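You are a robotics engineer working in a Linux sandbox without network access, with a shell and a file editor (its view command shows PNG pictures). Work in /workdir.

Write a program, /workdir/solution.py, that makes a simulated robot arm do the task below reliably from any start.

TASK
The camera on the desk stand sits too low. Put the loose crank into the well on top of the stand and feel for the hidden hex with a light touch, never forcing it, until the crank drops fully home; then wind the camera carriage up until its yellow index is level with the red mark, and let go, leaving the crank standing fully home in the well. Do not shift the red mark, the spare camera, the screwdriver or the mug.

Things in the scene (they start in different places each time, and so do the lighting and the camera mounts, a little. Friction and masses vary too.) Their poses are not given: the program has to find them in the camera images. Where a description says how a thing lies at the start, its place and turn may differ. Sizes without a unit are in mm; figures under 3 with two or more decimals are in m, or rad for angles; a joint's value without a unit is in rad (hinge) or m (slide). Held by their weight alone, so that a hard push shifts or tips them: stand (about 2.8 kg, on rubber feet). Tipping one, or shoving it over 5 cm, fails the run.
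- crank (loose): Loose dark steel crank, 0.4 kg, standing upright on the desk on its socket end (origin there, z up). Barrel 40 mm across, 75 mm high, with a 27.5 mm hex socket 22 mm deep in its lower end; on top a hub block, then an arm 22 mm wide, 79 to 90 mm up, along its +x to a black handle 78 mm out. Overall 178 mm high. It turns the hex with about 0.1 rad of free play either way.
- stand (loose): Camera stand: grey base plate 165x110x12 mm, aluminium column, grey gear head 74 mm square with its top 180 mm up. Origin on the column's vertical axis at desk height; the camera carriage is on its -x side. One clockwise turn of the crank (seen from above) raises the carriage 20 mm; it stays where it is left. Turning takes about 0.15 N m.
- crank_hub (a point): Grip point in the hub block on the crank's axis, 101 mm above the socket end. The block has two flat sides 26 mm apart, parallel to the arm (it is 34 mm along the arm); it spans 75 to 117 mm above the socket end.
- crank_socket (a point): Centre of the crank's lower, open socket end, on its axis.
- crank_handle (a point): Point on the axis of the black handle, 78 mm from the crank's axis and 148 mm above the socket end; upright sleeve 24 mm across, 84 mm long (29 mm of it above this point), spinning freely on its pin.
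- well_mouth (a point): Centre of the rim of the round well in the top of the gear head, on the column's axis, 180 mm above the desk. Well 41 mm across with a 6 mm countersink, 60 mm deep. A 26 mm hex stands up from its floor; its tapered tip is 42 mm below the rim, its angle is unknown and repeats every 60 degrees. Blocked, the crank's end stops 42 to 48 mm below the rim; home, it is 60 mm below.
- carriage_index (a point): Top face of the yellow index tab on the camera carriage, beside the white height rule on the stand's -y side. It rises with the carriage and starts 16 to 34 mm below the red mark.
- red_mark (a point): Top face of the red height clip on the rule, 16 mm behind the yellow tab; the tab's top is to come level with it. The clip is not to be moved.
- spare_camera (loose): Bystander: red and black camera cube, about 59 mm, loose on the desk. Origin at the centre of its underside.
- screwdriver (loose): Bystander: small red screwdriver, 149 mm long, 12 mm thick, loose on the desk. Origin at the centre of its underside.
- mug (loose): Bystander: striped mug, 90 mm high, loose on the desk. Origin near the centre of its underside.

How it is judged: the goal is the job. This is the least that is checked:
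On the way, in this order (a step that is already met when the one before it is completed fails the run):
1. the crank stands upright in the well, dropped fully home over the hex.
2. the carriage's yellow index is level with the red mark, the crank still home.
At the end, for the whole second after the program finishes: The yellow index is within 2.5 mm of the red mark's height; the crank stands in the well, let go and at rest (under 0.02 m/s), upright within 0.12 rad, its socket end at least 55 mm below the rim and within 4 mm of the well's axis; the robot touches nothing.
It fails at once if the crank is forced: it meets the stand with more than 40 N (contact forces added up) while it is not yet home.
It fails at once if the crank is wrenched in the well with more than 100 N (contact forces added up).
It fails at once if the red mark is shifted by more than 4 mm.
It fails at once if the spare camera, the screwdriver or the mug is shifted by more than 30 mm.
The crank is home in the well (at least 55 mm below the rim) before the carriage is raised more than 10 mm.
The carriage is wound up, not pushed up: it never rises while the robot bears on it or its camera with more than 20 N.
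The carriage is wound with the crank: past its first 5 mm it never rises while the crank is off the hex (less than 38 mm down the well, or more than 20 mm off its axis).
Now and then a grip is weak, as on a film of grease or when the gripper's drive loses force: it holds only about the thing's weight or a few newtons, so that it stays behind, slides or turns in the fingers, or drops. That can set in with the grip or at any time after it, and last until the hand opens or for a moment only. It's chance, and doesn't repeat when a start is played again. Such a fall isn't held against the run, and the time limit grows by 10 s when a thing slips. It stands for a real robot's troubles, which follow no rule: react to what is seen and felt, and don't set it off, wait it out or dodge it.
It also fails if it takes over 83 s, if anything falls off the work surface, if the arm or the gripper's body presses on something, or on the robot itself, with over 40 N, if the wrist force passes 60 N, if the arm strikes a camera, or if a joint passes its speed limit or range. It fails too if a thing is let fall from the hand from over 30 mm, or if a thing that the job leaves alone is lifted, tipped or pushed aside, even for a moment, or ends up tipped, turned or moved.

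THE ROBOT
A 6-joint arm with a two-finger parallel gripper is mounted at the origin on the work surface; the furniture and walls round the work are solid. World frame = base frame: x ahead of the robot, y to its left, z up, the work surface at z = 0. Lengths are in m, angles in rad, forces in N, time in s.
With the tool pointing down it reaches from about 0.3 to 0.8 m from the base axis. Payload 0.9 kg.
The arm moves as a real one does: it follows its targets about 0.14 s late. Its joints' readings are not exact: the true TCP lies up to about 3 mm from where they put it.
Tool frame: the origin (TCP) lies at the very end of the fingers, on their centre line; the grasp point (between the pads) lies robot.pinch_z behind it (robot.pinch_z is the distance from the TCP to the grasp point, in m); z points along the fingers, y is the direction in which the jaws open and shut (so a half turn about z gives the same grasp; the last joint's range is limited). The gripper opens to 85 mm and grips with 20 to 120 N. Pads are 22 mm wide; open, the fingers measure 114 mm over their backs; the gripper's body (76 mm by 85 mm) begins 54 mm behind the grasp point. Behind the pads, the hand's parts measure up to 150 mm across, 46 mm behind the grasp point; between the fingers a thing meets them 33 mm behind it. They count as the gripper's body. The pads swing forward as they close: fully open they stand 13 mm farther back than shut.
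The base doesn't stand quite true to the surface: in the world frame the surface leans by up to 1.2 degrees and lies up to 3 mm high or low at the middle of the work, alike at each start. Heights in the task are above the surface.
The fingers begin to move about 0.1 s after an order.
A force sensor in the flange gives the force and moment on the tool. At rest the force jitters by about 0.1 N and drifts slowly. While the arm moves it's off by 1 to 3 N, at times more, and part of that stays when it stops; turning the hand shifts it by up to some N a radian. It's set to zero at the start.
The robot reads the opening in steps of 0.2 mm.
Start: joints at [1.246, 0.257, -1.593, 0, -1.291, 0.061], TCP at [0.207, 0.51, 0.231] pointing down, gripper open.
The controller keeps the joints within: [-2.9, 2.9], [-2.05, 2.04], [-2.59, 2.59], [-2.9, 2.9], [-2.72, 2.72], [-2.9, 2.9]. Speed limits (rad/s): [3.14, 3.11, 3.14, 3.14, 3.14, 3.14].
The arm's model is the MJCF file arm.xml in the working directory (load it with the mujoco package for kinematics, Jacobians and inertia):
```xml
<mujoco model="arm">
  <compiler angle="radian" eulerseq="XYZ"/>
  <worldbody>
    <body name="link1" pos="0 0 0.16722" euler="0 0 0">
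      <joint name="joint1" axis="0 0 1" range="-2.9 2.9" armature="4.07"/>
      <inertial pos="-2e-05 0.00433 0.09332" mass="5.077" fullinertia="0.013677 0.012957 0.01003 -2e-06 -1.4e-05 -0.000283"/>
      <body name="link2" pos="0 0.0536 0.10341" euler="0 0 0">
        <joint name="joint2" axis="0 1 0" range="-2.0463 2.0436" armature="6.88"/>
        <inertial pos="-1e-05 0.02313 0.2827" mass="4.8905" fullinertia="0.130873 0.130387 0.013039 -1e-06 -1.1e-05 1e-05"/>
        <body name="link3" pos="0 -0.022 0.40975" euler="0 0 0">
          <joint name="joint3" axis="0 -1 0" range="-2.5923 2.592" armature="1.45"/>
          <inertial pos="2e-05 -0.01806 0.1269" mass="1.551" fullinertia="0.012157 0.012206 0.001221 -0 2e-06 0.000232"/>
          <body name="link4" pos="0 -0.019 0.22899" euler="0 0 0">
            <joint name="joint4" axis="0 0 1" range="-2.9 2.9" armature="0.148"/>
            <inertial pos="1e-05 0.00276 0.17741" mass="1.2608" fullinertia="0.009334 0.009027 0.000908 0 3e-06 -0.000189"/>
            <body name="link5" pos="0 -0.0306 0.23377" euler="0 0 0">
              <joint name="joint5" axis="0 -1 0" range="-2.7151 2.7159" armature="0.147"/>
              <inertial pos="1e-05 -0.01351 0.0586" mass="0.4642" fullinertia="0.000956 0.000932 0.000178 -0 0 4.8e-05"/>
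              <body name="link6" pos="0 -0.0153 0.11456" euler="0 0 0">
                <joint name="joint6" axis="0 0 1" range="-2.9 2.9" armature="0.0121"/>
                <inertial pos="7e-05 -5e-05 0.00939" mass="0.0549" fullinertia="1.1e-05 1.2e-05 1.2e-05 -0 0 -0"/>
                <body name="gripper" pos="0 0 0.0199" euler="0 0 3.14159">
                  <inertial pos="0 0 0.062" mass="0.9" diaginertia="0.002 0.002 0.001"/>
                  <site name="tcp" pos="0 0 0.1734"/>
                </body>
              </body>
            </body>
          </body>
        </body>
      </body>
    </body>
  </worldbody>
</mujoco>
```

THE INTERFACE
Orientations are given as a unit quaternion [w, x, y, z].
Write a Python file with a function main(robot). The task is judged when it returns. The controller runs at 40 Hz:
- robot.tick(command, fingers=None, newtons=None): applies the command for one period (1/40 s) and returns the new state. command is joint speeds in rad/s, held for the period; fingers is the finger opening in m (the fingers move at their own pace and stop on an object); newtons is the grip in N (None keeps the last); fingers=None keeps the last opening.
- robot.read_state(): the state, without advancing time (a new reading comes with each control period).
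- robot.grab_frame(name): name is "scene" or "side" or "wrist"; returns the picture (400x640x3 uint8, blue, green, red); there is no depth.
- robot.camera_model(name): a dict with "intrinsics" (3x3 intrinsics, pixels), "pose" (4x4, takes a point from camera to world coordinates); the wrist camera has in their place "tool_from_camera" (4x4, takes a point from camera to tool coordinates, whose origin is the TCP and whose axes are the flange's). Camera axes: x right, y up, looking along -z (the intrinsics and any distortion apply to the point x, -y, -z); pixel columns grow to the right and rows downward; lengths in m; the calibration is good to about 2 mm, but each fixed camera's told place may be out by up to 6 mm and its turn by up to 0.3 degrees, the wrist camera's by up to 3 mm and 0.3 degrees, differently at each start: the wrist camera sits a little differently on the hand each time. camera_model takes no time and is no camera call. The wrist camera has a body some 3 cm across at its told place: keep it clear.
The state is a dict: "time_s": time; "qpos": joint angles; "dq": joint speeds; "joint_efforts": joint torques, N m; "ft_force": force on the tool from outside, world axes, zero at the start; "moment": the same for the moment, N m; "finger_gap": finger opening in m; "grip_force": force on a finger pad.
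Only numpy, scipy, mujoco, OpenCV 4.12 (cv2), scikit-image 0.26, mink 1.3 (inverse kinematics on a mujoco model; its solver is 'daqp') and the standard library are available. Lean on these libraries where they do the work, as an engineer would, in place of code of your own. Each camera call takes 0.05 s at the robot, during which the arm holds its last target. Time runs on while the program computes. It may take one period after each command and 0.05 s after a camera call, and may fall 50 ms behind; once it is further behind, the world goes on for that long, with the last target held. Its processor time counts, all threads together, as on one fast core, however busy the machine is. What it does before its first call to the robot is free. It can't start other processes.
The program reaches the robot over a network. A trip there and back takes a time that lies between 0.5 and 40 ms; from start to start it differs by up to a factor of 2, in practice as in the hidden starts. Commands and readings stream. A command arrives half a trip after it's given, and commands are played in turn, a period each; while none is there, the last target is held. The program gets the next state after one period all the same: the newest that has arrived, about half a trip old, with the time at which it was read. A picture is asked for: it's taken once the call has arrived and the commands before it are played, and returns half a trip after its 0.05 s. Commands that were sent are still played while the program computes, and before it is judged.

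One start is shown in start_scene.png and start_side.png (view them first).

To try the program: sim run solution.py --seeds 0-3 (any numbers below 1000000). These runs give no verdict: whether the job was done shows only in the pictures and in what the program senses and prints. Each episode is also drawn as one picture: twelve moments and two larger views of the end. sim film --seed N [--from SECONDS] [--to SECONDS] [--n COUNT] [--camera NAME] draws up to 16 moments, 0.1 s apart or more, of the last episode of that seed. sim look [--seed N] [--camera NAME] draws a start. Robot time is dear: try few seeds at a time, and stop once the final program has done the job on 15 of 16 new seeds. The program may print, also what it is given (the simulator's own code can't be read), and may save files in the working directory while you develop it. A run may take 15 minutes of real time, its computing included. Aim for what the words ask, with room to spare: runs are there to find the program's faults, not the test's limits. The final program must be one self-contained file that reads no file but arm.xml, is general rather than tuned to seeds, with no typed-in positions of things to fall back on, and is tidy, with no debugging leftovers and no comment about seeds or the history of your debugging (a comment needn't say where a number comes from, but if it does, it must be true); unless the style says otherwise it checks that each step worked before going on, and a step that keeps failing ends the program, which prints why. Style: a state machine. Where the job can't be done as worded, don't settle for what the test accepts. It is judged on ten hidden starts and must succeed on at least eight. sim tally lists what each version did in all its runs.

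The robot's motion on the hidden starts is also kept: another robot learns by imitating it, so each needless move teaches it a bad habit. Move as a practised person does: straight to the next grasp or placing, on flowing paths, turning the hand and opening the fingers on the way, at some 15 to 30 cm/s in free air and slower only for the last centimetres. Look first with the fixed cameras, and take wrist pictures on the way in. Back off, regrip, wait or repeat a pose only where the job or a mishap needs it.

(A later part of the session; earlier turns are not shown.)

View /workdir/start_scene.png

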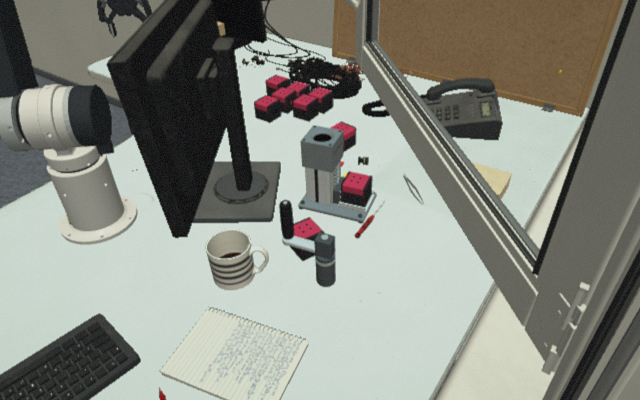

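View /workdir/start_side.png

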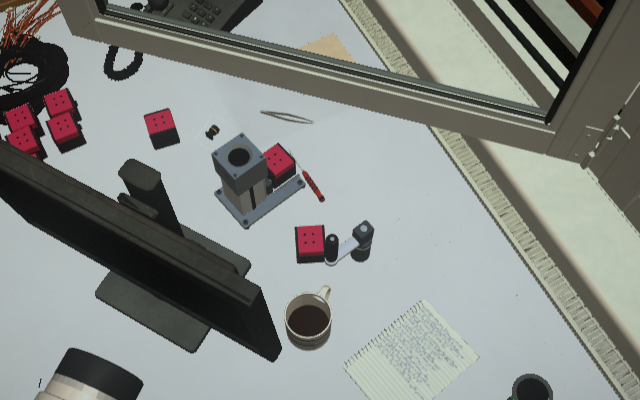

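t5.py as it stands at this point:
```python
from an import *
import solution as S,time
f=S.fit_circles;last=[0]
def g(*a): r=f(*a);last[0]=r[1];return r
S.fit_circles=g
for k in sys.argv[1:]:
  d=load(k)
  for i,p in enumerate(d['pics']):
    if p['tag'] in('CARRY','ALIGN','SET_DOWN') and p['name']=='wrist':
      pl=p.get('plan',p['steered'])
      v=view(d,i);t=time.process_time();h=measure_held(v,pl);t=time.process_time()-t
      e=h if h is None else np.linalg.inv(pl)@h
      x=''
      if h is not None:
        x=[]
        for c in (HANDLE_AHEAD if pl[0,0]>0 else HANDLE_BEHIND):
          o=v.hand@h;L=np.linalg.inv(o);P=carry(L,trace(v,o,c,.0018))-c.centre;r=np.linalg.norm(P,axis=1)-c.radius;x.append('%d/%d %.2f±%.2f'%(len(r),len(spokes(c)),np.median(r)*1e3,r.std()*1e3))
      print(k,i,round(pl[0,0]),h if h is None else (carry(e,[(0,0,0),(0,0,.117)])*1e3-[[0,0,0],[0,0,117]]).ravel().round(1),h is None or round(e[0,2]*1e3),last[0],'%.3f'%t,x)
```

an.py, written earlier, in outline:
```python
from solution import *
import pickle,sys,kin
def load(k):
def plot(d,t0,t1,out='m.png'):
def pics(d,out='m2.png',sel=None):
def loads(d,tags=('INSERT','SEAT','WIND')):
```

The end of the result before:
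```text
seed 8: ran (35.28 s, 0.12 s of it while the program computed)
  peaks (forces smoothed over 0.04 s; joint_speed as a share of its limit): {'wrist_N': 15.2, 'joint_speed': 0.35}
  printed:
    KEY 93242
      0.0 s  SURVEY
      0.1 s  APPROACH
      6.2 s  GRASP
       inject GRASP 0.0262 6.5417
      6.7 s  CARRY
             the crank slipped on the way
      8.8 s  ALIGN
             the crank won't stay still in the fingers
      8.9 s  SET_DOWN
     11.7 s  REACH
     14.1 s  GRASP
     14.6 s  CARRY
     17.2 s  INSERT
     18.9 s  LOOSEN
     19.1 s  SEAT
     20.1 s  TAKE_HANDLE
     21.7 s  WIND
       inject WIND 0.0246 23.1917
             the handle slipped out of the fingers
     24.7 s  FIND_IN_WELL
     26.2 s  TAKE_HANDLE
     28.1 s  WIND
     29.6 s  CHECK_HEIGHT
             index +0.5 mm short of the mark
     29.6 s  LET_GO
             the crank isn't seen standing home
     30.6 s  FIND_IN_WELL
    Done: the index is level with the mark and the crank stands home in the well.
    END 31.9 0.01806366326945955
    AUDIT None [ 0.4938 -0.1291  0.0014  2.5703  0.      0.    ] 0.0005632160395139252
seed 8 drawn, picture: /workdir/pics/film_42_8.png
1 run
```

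```bash
cd /workdir && python t5.py 8 | cut -c1-90; python an.py 8 6 32 CARRY ALIGN SET_DOWN FIND_IN_WELL LET_GO
```

View /workdir/m.png

View /workdir/m2.png

```text
8 8 -1 [ -1.   -0.  -11.6  -0.5  -0.  -11.6] 4 [1.   0.95 1.  ] 0.053 ['24/24 -0.02±0.10',
8 9 -1 None True [0.12 0.2  0.  ] 0.052 
8 10 -1 None True [0.12 0.1  0.  ] 0.049 
8 11 -1 None True [0.25 0.25 0.35] 0.049 
8 14 -1 [ 0.6 -0.1 -0.   0.4 -0.1 -0. ] -2 [1.   0.95 1.  ] 0.045 ['24/24 -0.07±0.08', '20
8 15 -1 [ 0.4 -0.1 -0.2  0.5 -0.1 -0.2] 0 [1.   1.   0.95] 0.047 ['24/24 -0.04±0.09', '20/
cpu [0.045, 0.047, 0.051, 0.052, 0.055, 0.055, 0.059, 0.106] 0.0
```

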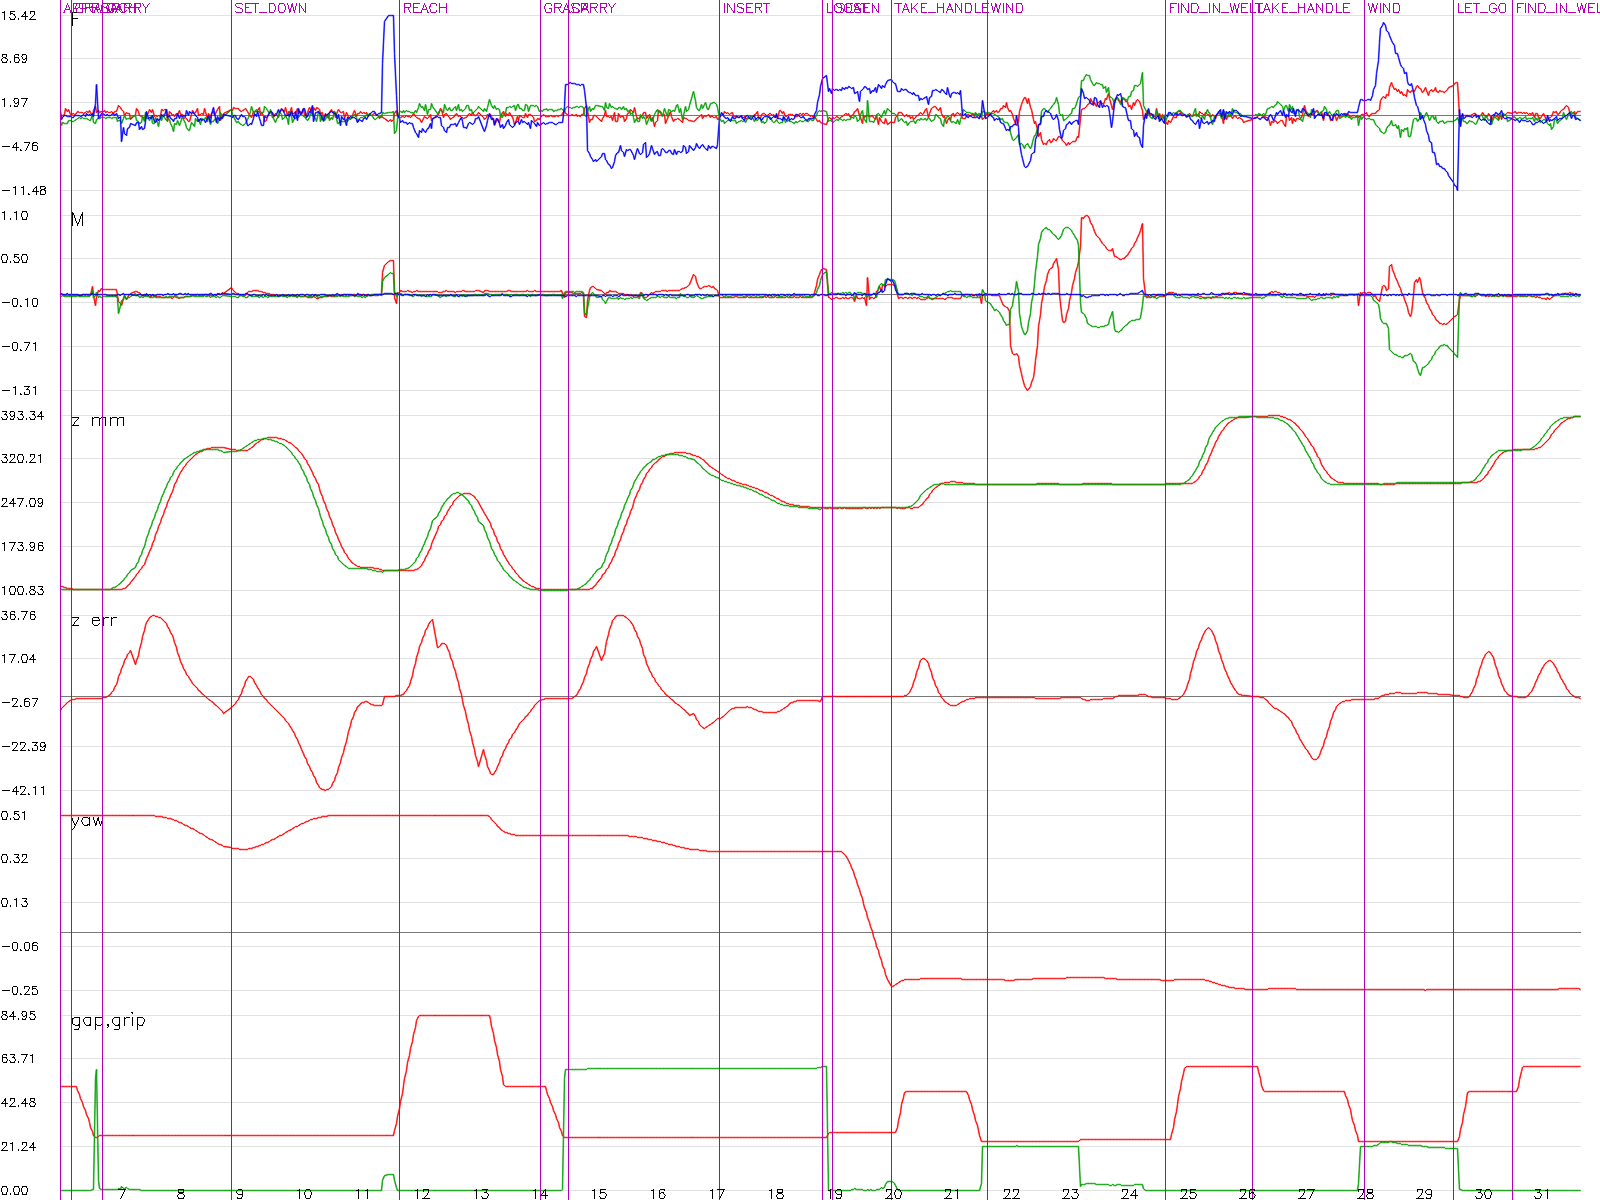

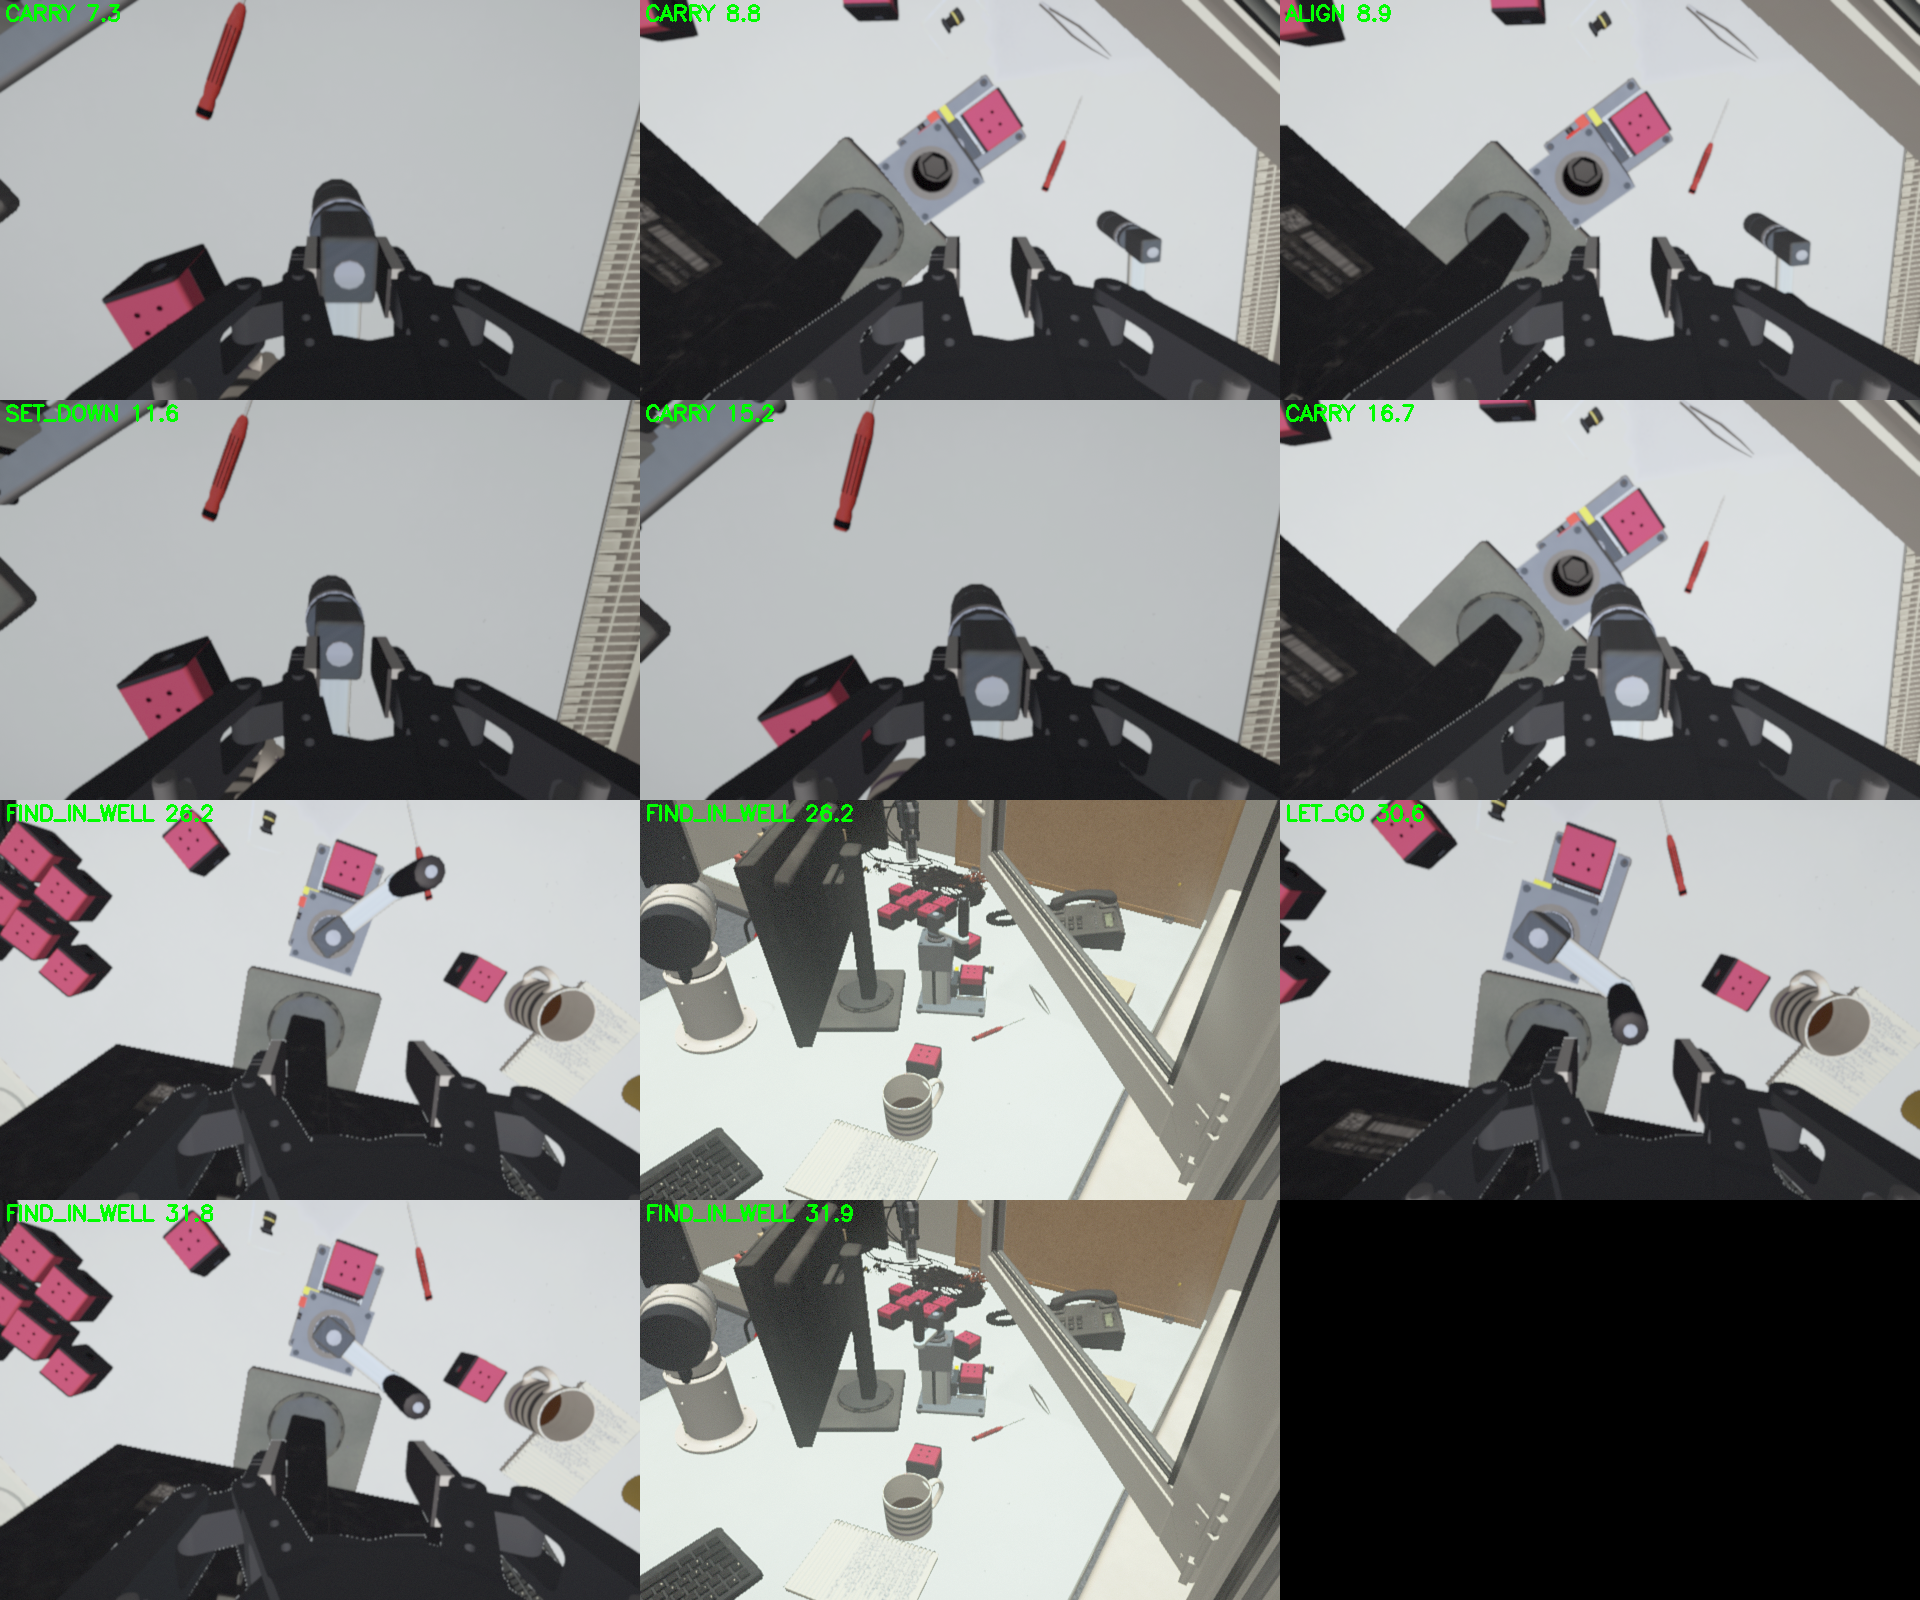

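```bash
cd /workdir && python - <<'E'
from an import *
for k in (7,12,8,2,3,4,5,6,0):
    d=load(k);o=loads(d,('WIND',))
    if o: m=max(o,key=lambda x:x[4]);print(k,'%.1f'%m[1],m[2],m[3],'%.0f'%m[4], 'Fz',min(x[2][2] for x in o).round(1),max(x[2][2] for x in o).round(1))
for k in (7,12,8,2):
  d=load(k)
  for i,p in enumerate(d['pics']):
    if p['name']=='wrist' and p['tag'] in('SEAT','FIND_IN_WELL','LET_GO'):
        h=np.r_[d['job']['stand'][:2],d['job']['stand'][2]+.12,0,0,0];r=measure_lift(view(d,i),h,HUB_CAP);r2=measure_lift(view(d,i),raised(h,-.014),HUB_CAP);print(k,p['tag'],r and round(r*1e3,1),r2 and round(r2*1e3,1))
d=load(8);plot(d,21.5,30)
print(d['mount'])
E
```

View /workdir/m.png

```text
7 24.2 [ 5.24  0.47 -2.45] [0.18 0.39 0.33] 48 Fz -6.7 9.0
12 15.4 [4.12 3.85 9.21] [-0.76 -0.07  0.43] 67 Fz -11.6 9.2
8 23.8 [3.41 4.26 1.34] [-0.63  0.47  0.38] 61 Fz -9.2 14.3
3 25.0 [4.38 0.72 6.77] [-0.75 -0.14  0.32] 56 Fz -5.9 11.9
4 15.8 [-3.7   3.53  6.5 ] [-0.25 -0.63  0.31] 52 Fz -7.6 12.4
5 16.8 [-5.36  0.81  5.55] [ 0.49 -0.5   0.35] 55 Fz -2.3 11.5
6 15.8 [-7.18 -2.63 10.87] [0.48 0.33 0.46] 64 Fz -7.8 10.9
0 16.5 [ 4.9   0.89 11.1 ] [-0.54 -0.47  0.27] 55 Fz -5.5 11.6
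7 SEAT -0.1 13.9
7 LET_GO -0.0 13.9
12 SEAT 0.9 14.8
12 LET_GO -0.4 13.3
8 SEAT -1.0 13.0
8 FIND_IN_WELL -1.7 11.4
8 LET_GO -1.2 12.5
8 FIND_IN_WELL -1.8 11.3
2 SEAT 8.8 22.8
2 SEAT -0.2 13.7
2 SEAT 0.1 14.0
2 LET_GO -1.6 12.2
[[-0.    0.96  0.26  0.07]
 [-1.   -0.    0.    0.01]
 [ 0.   -0.26  0.96  0.12]
 [ 0.    0.    0.    1.  ]]
```

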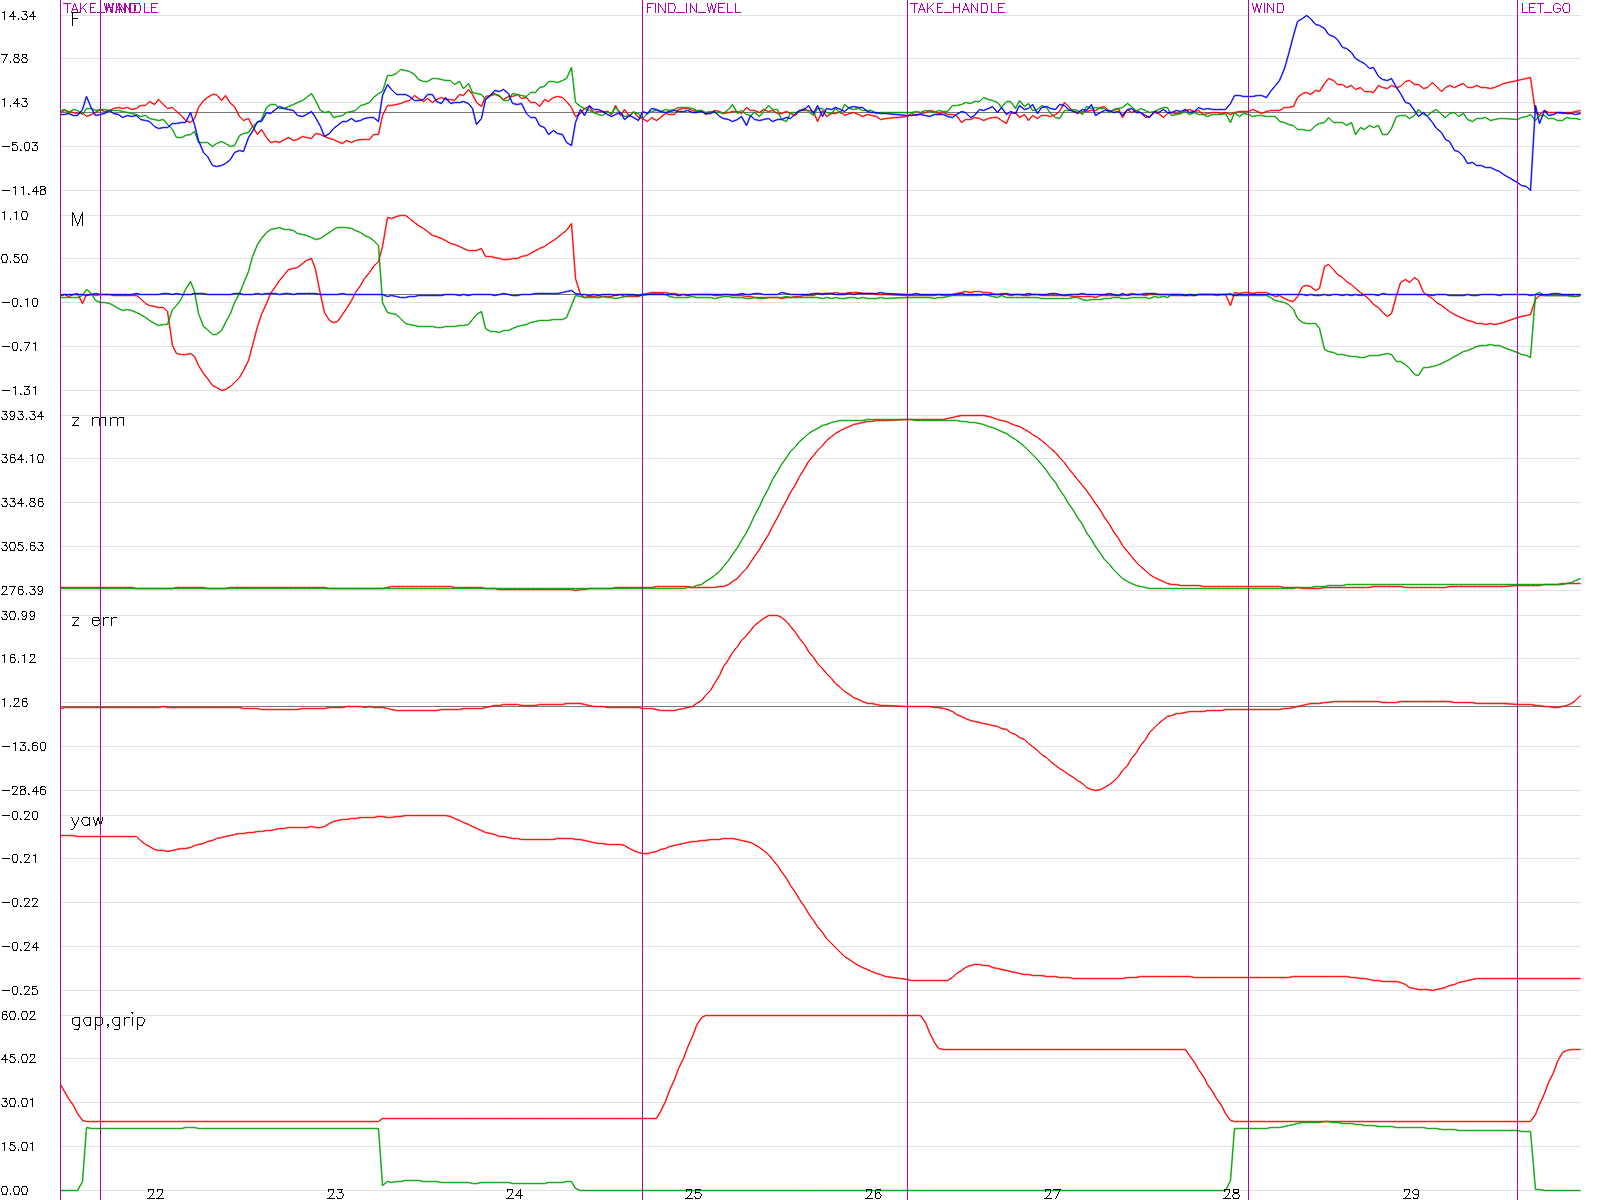

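```bash
cd /workdir && python - <<'E'
from an import *
np.set_printoptions(precision=1)
for k in (7,12,8,2):
    d=load(k);L=d['log']
    C=np.array([l['c'] for l in L]);tg=d['pics'][0]['s']['qpos']+np.cumsum(C,axis=0)*DT;Q=np.array([l['s']['qpos'] for l in L]);t=np.array([l['t'] for l in L]);V=np.array([l['s']['dq'] for l in L])
    ok=np.array([l['tag'] in('APPROACH','CARRY','AUDIT','REACH','TAKE_HANDLE','WIND') and i>20 and t[i]-t[i-14]<.36 for i,l in enumerate(L)])
    I=np.where(ok)[0];print(k)
    for j in range(6):
        A=np.c_[np.array([C[I-n,j] for n in range(14)]).T*DT,np.tanh(V[I,j]/.01)]
        x=np.linalg.lstsq(np.r_[A,.002*np.eye(15)[:14]],np.r_[(tg-Q)[I,j],np.zeros(14)],rcond=None)[0];r=(tg-Q)[I,j]-A@x
        print(j,'lag %.3f b %.1f rms %.1f'%(x[:14].sum()*DT,x[14]*1e3,r.std()*1e3),(x[:14]*100).round())
d=load(12);L=d['log'];C=np.array([l['c'] for l in L]);tg=d['pics'][0]['s']['qpos']+np.cumsum(C,axis=0)*DT
for i,l in enumerate(L):
    if l['tag']=='WIND' and i%5==0: print('%.2f'%l['t'],l['w'][:3],(l['pose'][2]*1e3).round(1),(l['act'][2]*1e3).round(1),(np.mean(tg[i-8:i-2],axis=0)-l['s']['qpos'])*1e3,l['s']['dq'].round(2)*100)
E
```

```text
7
0 lag 0.127 b 2.6 rms 1.6 [  57.  102.  120.  107.   76.   43.   10.  -11.   -9.   16.   47.   56.    9. -114.]
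1 lag 0.131 b 3.3 rms 2.2 [ 97. 113.  93.  67.  37.  27.  41.  44.  29.   7.  15.  22.   3. -71.]
2 lag 0.136 b 2.1 rms 1.7 [170.  84.  59.  54.  37.  45.  41.   9.  12.  16.  15.  13.   7. -19.]
3 lag 0.216 b 1.0 rms 0.9 [  0.   9.  18.  27.  37.  46.  56.  65.  75.  84.  94. 105. 116. 129.]
4 lag 0.134 b 1.5 rms 1.5 [144. 102.  82.  57.   9.  16.  39.  33.  21.  11.   8.  14.  12. -12.]
5 lag 0.132 b 0.4 rms 0.5 [95. 99. 88. 69. 50. 33. 24. 19. 18. 15.  7. -4. -6. 22.]
12
0 lag 0.125 b 2.9 rms 1.3 [  45.  113.  131.  111.   67.   26.   -4.  -15.   -3.   31.   66.   75.   14. -157.]
1 lag 0.131 b 3.9 rms 2.4 [109.  89.  70.  53.  54.  59.  63.  53.  32.   5. -13. -17. -12. -21.]
2 lag 0.132 b 2.7 rms 2.0 [164.  71.  49.  58.  63.  52.  28.   9.   0.   6.  20.  33.  21. -47.]
3 lag 0.205 b 0.2 rms 1.0 [ 38.  35.  33.  34.  37.  42.  48.  55.  63.  70.  78.  86.  95. 105.]
4 lag 0.135 b 1.1 rms 1.7 [159.  95.  66.  52.  41.  31.  21.  18.  17.  15.  12.   9.   5.   1.]
5 lag 0.133 b 0.4 rms 0.6 [135.  90.  67.  53.  45.  32.  24.  19.  20.  18.  14.  10.   3.  -0.]
8
0 lag 0.127 b 2.1 rms 1.6 [  89.  108.  105.   86.   58.   33.    6.   -7.   -6.   20.   54.   76.   25. -139.]
1 lag 0.128 b 3.0 rms 1.9 [181.  79.  45.  39.  40.  35.  57.  50.  34.   9. -14. -23. -13.  -6.]
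2 lag 0.133 b 2.5 rms 1.9 [233.  52.  21.  16.  -6.  71.  72.  47.  44.  21.   9.  -0.  -3. -44.]
3 lag 0.350 b 0.5 rms 1.1 [ 55.  60.  65.  71.  77.  84.  90.  98. 106. 115. 125. 137. 151. 166.]
4 lag 0.134 b 1.0 rms 1.4 [195.  64.  39.  35.  33.  38.  58.  53.  29.  -4. -14.  -5.   9.   5.]
5 lag 0.133 b 0.3 rms 0.5 [134.  85.  63.  55.  49.  41.  32.  24.  18.  11.   6.  -2.  -2.  17.]
2
0 lag 0.130 b 0.6 rms 0.7 [111.  95.  78.  63.  49.  37.  30.  28.  28.  28.  27.  19.  -8. -66.]
1 lag 0.146 b 3.1 rms 1.6 [139. 111.  90.  74.  63.  55.  47.  43.  36.  29.  17.  -4. -36. -81.]
2 lag 0.136 b 2.4 rms 1.6 [191. 118.  67.  36.  20.  13.  13.  17.  24.  33.  39.  34.   5. -63.]
3 lag 0.332 b 1.1 rms 1.3 [ 45.  52.  58.  65.  72.  79.  87.  95. 103. 112. 122. 133. 145. 158.]
4 lag 0.134 b 2.1 rms 1.1 [160. 111.  72.  45.  25.  14.  10.  15.  23.  33.  42.  40.  11. -64.]
5 lag 0.132 b 0.0 rms 0.3 [107.  95.  77.  60.  48.  38.  33.  27.  19.   8.  -2.  -5.   3.  21.]
14.86 [0.2 0.2 2.9] 276.1 277.5 [ 0.1  1.5 -0.9  1.4 -0.1  0.1] [-0.  0.  0. -0. -0.  0.]
14.98 [ 0.3 -0.   3.5] 276.2 277.4 [-0.3  1.1 -1.2  1.3 -0.2 -0.3] [ 0.  0.  0.  1. -0. -0.]
15.11 [0.7 0.9 3.9] 276.3 277.3 [-2.9  0.9 -1.3  0.4 -0.1  0.4] [-4.  0.  1.  2.  0. -6.]
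15.23 [2.6 3.6 5.7] 276.5 277.3 [-2.6  0.9 -1.2 -1.4 -0.3  1.7] [-14.  -0.   0.   4.  -0. -14.]
15.36 [3.3 3.7 6.3] 276.8 277.0 [-1.7 -2.3 -4.6 -2.4  0.5  1.9] [-21.  -2.  -3.  -0.   0. -20.]
15.48 [4.1 2.6 8.3] 277.3 277.0 [-1.6 -4.3 -6.7 -2.2  1.8  1.1] [-23. -14. -19.   0.   5. -22.]
15.61 [4.6 1.2 7. ] 277.8 277.3 [-1.4 -4.3 -6.2 -2.   1.2  0.2] [-21. -22. -29.   0.   7. -20.]
15.73 [ 4.6 -0.6  5.3] 278.2 277.7 [-1.2 -4.4 -5.7 -1.8  0.7 -0.3] [-17. -29. -37.  -0.   9. -16.]
15.86 [ 3.  -2.8  3.6] 278.4 278.0 [-1.  -4.6 -5.5 -1.6  0.3 -0.8] [-12. -34. -43.   0.   9. -11.]
15.98 [ 3.5 -4.1  2.8] 278.5 278.3 [-0.7 -4.6 -5.6 -1.4  0.3 -1.4] [ -6. -37. -45.  -1.   8.  -5.]
16.11 [ 2.7 -4.7  2.3] 278.6 278.4 [-0.3 -4.7 -5.5 -0.2  1.2 -1.6] [ -0. -38. -46.   0.   6.   0.]
16.23 [ 3.  -2.  -0.1] 278.6 278.1 [ 2.7 -5.2 -4.9 -0.4  1.7 -0.8] [  8. -36. -42.  -0.   6.   9.]
16.36 [ 1.4 -2.8  0.2] 278.6 278.3 [ 3.2 -5.4 -5.4 -0.4  2.5 -1.3] [ 17. -33. -36.  -0.   3.  17.]
16.48 [-0.7 -3.4  0.8] 278.6 278.4 [ 3.4 -5.5 -5.7 -0.5  3.8 -1.6] [ 26. -27. -29.   0.   2.  25.]
16.61 [-2.3 -2.4  1.7] 278.6 278.7 [ 1.8 -3.8 -4.2 -0.1  3.6 -2.2] [ 33. -19. -20.   0.   1.  29.]
16.73 [-1.9 -2.9  0.4] 278.6 278.8 [ 0.4 -3.  -3.7 -0.4  4.  -1.8] [34. -7. -7.  0.  0. 32.]
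16.86 [-0.4 -3.6 -2. ] 278.6 278.7 [ 0.3 -2.2 -2.7 -0.6  3.7 -1.2] [34.  0. -0. -0.  3. 31.]
16.98 [ 0.8 -5.  -6.7] 278.6 278.4 [ 0.6  1.5  2.  -0.8  0.8 -0.4] [29. 15. 16. -1. -0. 28.]
17.11 [-2.1 -2.7 -3.4] 278.6 278.7 [ 0.5  0.3 -0.  -0.7 -0.2  0. ] [24. 27. 29. -0. -3. 22.]
17.23 [-2.4 -1.3 -3. ] 278.6 278.6 [ 0.1 -1.3 -1.6 -0.8  1.   0.6] [16. 32. 36. -0. -4. 15.]
17.36 [-3.1 -1.6 -2.9] 278.6 278.5 [ 0.1 -1.5 -1.6 -0.9  1.5  1.1] [ 7. 36. 41.  0. -6.  7.]
17.48 [-4.  -0.9 -2.9] 278.6 278.4 [ 0.1 -1.5 -1.4 -1.   2.   1.4] [-0. 38. 45. -0. -7. -0.]
17.61 [-4.6 -2.6 -4.1] 278.6 277.7 [-2.9 -1.8 -0.3 -0.6  2.8  0.1] [-6. 37. 45. -0. -9. -7.]
17.73 [-5.3 -1.3 -3.6] 278.6 277.6 [-4.  -1.6  0.2 -0.6  3.3  0.2] [-13.  34.  43.   0.  -9. -13.]
17.86 [-5.2  1.1 -2.4] 278.6 277.5 [-4.6 -1.4  0.4 -0.5  2.6  0.1] [-18.  29.  38.  -0.  -8. -18.]
17.98 [-2.4  2.3 -1.2] 278.6 277.5 [-5.1 -1.2  0.6 -0.9  1.4  0.1] [-22.  23.  31.   1.  -7. -21.]
18.11 [-1.6  2.5 -3.3] 278.6 277.7 [-4.2 -0.7  0.7 -1.5 -0.   0.8] [-26.  15.  22.   0.  -4. -24.]
18.23 [ 0.7  3.7 -3.8] 278.6 278.1 [-1.5  0.   0.9 -1.4 -1.2  1.2] [-27.   7.  10.  -0.  -2. -25.]
18.36 [-0.1  3.9 -5.1] 278.6 278.3 [ 0.5  0.6  1.3 -1.2 -1.3  1.4] [-26.   0.  -0.   0.  -1. -25.]
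18.48 [ 0.7  3.7 -2.5] 278.5 277.8 [ 1.3 -3.3 -2.9 -1.   1.6  1.3] [-25. -10. -12.   0.   0. -23.]
18.61 [ 1.  3. -4.] 278.5 278.1 [ 1.5 -1.3 -0.8 -0.8  1.   1.1] [-22. -21. -28.  -0.   8. -21.]
18.73 [ 1.3  4.3 -6. ] 278.5 278.4 [ 1.2  1.1  1.7 -0.7 -0.1  0.7] [-19. -26. -35.  -0.   9. -18.]
18.86 [ 2.6  4.5 -7.7] 278.5 278.5 [ 0.9  1.4  2.  -0.6 -0.6  0.2] [-14. -31. -40.  -0.  10. -14.]
18.98 [ 4.   3.4 -8.3] 278.4 278.5 [ 0.6  1.5  1.8 -0.5 -1.2 -0.3] [ -9. -35. -44.  -0.  10.  -8.]
19.11 [ 4.   2.2 -7.6] 278.2 278.6 [ 0.5  1.5  1.4 -0.4 -1.8 -0.8] [ -2. -37. -46.  -0.   9.  -1.]
19.23 [  5.5   4.  -11.6] 278.0 278.4 [ 2.5  1.4  1.2 -0.5 -2.3  0.2] [  3. -37. -45.   1.   8.   6.]
19.36 [ 6.6  2.2 -9.3] 277.5 278.3 [ 4.3  1.   0.6 -0.8 -3.2 -0.3] [ 13. -35. -39.  -0.   6.  14.]
19.48 [ 3.7 -0.6 -8. ] 277.3 278.5 [ 5.1  1.3 -0.6 -0.7 -2.2 -0.7] [ 21. -30. -32.  -1.   3.  21.]
19.61 [ 2.  -2.1 -5.5] 277.2 278.7 [ 5.   1.4 -1.4  1.3 -0.5 -1.2] [ 29. -22. -23.  -2.  -0.  27.]
19.73 [-1.2 -2.4 -0.6] 277.2 278.9 [ 2.7  1.3 -2.2  2.   1.3 -0.4] [ 29. -11. -11.   0.  -0.  24.]
19.86 [-3.7 -1.6  3.5] 277.2 278.9 [ 1.   1.  -2.4  1.8  1.9  0.9] [19. -3. -3. -0. -0. 16.]
19.98 [-5.3 -0.7  6.3] 277.4 278.7 [ 0.4  0.8 -2.3  1.7  2.   1.4] [ 8. -0. -1. -0. -0.  7.]
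20.11 [-5.1 -0.7  6.1] 277.5 278.7 [ 0.2  0.7 -2.1  1.7  1.6  1. ] [ 2. -0. -0. -0.  0.  2.]
```

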